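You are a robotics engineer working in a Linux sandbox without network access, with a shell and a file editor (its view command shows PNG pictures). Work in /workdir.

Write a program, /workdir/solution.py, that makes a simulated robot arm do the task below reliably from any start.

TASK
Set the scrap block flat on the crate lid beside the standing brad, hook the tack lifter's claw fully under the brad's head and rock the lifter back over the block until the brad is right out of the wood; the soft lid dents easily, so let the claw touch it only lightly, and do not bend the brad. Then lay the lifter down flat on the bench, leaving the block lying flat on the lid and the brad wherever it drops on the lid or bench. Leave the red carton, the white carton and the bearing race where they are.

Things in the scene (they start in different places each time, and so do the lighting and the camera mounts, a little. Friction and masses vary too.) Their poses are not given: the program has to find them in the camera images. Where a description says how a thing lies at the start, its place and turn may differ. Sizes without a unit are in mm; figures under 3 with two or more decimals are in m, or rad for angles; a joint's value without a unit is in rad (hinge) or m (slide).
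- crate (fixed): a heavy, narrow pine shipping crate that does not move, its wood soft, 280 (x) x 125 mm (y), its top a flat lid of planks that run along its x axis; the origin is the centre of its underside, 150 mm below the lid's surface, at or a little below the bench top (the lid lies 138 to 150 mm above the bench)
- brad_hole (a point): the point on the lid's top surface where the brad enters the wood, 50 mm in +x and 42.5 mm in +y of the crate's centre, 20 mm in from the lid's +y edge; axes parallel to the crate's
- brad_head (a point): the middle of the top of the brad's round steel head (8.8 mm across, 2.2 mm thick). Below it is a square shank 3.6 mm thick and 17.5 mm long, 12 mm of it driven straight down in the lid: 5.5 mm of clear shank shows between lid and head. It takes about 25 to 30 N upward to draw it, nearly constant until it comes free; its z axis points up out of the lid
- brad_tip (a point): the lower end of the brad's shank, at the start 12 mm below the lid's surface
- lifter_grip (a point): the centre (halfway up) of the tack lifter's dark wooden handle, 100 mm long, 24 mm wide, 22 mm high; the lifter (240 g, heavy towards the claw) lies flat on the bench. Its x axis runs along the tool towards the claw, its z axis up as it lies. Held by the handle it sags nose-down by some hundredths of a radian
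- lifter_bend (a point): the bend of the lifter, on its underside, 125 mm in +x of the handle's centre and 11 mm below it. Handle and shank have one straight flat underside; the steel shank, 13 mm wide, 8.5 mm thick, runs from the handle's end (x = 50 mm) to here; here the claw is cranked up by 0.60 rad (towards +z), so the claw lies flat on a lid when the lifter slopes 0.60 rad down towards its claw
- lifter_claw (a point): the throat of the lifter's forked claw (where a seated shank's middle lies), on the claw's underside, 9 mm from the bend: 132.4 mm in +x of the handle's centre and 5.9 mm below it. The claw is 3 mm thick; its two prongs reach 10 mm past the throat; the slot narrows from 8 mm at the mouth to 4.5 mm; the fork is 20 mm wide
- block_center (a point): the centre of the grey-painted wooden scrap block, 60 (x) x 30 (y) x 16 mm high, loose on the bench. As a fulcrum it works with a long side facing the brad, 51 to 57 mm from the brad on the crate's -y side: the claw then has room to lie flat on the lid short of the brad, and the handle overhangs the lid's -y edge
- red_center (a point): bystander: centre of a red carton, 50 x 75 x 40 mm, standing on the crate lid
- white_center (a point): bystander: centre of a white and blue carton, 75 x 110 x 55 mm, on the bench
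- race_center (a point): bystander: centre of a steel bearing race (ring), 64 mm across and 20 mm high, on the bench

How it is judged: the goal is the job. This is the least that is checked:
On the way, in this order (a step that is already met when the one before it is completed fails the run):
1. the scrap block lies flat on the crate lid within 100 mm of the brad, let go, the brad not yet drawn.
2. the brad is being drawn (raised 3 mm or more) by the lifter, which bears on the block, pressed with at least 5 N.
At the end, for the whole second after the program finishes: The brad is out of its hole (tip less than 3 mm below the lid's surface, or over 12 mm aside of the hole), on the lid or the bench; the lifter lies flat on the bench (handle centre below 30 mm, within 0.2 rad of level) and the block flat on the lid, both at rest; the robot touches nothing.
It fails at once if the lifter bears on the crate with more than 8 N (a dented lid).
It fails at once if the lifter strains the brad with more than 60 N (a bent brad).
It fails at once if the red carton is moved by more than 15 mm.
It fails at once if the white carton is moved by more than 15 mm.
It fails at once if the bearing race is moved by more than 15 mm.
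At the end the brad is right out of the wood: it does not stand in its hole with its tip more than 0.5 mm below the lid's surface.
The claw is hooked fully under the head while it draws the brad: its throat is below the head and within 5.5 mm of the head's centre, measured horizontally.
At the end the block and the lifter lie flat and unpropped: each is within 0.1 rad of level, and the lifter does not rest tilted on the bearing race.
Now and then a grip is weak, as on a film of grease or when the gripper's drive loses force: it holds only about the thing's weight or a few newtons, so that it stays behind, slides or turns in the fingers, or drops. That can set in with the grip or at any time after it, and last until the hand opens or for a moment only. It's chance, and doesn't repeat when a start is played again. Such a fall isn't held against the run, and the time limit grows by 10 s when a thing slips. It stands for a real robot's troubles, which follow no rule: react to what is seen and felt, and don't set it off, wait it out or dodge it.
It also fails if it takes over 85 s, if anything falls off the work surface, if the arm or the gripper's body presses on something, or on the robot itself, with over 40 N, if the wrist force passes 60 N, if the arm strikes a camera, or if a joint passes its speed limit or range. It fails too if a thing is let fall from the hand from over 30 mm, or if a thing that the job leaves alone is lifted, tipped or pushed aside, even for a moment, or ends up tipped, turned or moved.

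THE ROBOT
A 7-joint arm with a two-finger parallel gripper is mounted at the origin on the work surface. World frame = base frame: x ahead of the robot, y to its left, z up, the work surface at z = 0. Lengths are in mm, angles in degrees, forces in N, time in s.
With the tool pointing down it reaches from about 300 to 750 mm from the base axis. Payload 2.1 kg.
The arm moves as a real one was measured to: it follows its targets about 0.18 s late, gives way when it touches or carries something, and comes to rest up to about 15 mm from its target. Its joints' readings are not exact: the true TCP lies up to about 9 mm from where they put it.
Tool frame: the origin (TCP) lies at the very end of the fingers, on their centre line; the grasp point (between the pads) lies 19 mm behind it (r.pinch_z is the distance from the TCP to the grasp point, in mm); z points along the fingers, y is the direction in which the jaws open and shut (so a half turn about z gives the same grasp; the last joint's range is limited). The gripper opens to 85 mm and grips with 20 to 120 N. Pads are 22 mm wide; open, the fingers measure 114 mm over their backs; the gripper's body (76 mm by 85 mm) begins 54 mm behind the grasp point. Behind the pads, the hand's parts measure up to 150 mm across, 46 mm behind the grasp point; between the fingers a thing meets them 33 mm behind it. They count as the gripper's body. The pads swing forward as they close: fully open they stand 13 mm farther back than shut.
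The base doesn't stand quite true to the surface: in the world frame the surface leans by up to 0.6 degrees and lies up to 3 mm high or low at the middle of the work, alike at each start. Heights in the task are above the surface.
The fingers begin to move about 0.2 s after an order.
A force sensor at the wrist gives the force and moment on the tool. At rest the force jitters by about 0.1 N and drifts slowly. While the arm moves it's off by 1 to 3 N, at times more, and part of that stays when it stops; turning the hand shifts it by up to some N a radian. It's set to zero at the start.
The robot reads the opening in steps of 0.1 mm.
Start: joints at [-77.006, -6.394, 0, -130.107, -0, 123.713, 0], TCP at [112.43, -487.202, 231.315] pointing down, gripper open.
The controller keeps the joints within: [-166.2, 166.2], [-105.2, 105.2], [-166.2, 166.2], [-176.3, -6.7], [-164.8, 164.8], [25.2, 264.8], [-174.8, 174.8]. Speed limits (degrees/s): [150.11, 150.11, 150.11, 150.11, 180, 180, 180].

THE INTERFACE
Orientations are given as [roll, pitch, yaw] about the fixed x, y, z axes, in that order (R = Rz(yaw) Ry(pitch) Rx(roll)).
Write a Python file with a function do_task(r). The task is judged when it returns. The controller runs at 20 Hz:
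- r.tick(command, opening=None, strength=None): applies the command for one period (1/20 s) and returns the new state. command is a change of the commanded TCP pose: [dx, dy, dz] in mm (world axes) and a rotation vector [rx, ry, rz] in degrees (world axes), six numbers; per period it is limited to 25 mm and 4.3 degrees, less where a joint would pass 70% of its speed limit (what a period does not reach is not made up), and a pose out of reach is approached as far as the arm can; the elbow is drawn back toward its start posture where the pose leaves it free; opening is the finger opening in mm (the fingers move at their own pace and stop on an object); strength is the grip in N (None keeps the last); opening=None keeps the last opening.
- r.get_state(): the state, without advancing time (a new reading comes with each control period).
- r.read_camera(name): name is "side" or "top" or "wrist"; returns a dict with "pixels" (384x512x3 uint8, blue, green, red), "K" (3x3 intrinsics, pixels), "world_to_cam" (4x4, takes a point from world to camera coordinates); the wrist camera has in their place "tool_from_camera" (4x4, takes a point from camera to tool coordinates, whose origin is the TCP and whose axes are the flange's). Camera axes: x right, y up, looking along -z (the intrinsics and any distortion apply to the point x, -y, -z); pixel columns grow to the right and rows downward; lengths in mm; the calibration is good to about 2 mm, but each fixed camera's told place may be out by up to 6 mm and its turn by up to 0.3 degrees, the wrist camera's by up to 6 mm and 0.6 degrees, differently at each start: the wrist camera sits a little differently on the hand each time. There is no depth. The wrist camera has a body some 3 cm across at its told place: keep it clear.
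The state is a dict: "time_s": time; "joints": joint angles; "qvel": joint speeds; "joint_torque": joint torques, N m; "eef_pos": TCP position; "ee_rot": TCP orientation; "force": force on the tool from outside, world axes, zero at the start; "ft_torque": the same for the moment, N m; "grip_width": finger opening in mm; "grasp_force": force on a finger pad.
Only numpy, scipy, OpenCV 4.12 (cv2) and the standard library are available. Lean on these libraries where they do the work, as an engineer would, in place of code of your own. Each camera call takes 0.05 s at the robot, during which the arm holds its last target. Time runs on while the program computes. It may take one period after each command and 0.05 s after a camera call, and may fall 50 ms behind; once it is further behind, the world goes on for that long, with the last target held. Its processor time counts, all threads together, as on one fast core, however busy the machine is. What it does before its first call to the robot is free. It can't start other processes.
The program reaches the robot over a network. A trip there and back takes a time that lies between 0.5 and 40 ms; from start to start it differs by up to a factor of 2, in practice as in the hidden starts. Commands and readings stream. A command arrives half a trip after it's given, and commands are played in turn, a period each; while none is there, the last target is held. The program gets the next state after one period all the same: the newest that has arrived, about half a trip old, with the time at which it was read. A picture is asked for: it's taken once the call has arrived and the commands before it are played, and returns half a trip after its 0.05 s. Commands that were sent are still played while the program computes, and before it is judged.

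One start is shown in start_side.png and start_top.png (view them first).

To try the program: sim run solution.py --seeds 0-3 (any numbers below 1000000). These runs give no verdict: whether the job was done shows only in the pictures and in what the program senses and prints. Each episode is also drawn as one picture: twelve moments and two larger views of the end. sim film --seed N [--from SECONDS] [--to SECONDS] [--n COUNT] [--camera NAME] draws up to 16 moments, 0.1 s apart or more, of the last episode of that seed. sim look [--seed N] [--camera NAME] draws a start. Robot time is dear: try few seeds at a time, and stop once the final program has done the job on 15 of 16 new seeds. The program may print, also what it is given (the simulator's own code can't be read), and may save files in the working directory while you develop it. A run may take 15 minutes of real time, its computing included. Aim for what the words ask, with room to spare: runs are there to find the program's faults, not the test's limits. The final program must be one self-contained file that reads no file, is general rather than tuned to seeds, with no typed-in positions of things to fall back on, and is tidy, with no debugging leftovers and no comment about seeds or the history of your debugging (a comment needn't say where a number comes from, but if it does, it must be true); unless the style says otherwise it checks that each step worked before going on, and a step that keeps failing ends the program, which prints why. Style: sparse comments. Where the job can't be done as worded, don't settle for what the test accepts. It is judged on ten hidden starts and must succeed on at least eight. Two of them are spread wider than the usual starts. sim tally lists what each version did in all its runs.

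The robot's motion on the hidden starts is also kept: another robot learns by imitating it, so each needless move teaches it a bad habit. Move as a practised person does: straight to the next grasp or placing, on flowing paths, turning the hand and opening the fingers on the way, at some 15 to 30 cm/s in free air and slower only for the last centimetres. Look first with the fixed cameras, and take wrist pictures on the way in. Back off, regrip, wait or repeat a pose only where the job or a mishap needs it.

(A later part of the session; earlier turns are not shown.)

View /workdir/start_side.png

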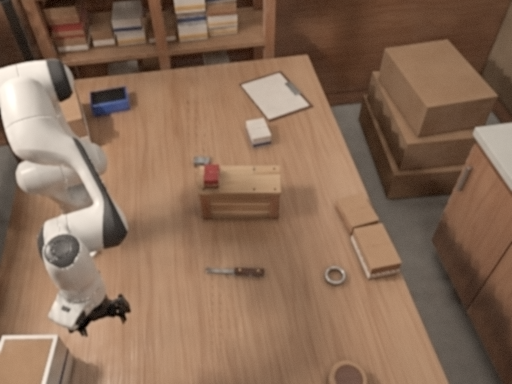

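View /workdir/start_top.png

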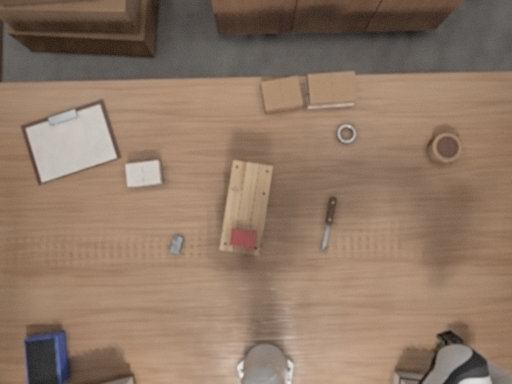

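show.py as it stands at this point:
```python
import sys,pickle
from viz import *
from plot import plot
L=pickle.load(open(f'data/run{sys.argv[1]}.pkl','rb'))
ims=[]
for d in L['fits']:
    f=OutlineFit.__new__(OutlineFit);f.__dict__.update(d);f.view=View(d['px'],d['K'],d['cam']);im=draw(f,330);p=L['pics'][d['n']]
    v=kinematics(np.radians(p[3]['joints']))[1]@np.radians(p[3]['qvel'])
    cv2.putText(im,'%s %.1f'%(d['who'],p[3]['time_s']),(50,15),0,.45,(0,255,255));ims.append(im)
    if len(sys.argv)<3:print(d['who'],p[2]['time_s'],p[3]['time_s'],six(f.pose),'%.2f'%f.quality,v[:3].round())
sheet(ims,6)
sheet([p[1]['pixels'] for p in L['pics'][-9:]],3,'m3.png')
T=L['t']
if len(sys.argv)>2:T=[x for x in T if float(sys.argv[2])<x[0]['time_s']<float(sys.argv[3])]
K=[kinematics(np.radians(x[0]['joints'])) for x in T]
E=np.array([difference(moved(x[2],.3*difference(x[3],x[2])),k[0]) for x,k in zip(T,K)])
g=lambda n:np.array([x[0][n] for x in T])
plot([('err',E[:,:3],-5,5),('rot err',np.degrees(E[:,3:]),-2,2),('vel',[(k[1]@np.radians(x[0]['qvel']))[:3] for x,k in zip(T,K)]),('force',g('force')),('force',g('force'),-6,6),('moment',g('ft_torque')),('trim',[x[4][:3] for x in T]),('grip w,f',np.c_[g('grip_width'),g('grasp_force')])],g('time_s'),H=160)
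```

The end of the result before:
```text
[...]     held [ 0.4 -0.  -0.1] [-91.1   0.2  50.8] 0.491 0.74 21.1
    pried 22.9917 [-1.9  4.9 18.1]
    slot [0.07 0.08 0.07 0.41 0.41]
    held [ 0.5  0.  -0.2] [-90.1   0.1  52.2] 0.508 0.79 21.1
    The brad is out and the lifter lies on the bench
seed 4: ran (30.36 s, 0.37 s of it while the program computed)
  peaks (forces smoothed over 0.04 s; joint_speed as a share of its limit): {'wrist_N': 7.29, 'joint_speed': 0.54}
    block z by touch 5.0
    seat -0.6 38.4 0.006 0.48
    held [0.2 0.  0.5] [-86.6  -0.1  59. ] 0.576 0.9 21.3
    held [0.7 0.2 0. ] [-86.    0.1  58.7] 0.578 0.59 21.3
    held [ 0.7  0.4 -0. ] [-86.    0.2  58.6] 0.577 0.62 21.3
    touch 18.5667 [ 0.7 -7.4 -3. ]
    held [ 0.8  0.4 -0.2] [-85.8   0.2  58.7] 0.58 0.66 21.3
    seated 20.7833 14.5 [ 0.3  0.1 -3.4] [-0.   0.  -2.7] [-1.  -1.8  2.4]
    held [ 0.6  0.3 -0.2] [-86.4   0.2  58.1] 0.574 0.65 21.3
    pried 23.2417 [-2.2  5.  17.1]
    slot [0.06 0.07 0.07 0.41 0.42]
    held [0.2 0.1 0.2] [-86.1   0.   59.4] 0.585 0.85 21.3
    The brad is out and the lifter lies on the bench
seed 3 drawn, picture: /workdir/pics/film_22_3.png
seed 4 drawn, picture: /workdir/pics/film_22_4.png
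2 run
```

```bash
cd /workdir; python3 show.py 4 >/dev/null; cp m3.png m4.png; python3 show.py 3
```

View /workdir/m2.png

View /workdir/m3.png

View /workdir/pics/film_22_4.png

```text
calibrate_mount 4.6417 4.7 [-1.05  0.76 -3.64 -0.07  0.14 -0.08] 0.99 [   2.    5. -213.]
pick_block 4.6417 4.7 [535.53 315.11   6.57  -0.03   0.02 -17.58] 0.74 [   2.    5. -213.]
pick_block 5.1 5.1583 [532.62 316.67  10.92   0.08   0.04 -18.3 ] 0.92 [  6.  -4. -75.]
see_lid 7.8583 7.9167 [425.28 147.73 150.58  -0.05   0.02   3.39] 0.46 [-17. -52. -75.]
place_block 7.8583 7.9167 [476.57 146.31 202.3    0.17  -0.23   0.87] 0.45 [-17. -52. -75.]
see_lid 8.0667 8.125 [425.43 149.08 150.6   -0.03   0.01   3.29] 0.51 [ 10.  -2. -74.]
place_block 8.0667 8.125 [470.45 140.33 187.75   0.21  -0.2    1.76] 0.45 [ 10.  -2. -74.]
see_lid 9.625 9.6833 [425.97 151.17 148.03   0.     0.03   3.13] 0.56 [2. 0. 3.]
see_seat 9.625 9.6833 [476.23 140.4  156.07  -0.    -0.01   2.66] 0.79 [2. 0. 3.]
pick_lifter 12.0333 12.0917 [ 631.96 -313.77   13.61    0.09    0.   -155.07] 0.90 [  25.  -97. -151.]
pick_lifter 12.4417 12.5 [ 631.76 -311.8    14.25    0.13    0.02 -155.07] 0.91 [-13.  -4. -51.]
see_lifter_in_hand 13.6 13.6583 [ 631.79 -310.75   14.34    0.09   -0.12 -154.87] 0.87 [-0. -0. -0.]
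see_lifter_in_hand 16.4583 16.5167 [477.73  78.74 281.14   0.2   43.55  94.11] 0.66 [ 10.  64. -55.]
see_lid 16.4583 16.5167 [425.14 149.75 148.93  -0.06   0.02   2.26] 0.55 [ 10.  64. -55.]
see_lifter_in_hand 16.8667 16.925 [480.44  89.4  261.05  -0.12  43.63  92.47] 0.69 [-12. -21. -31.]
see_lid 16.8667 16.925 [425.66 149.58 149.25   0.11  -0.21   2.26] 0.57 [-12. -21. -31.]
see_lifter_in_hand 20.475 20.5333 [478.45  89.85 228.7    0.34  35.08  92.65] 0.73 [-0.  2.  1.]
see_lid 20.475 20.5333 [425.19 150.64 149.83   0.12  -0.24   2.26] 0.49 [-0.  2.  1.]
see_lifter_in_hand 22.9333 22.9917 [476.3   67.73 178.42   0.14   3.01  92.09] 0.74 [-0. -3. -8.]
see_lifter_in_hand 25.4417 25.5 [ 596.35 -299.99  157.34   -0.15   30.48 -162.25] 0.79 [  17. -153. -175.]
```

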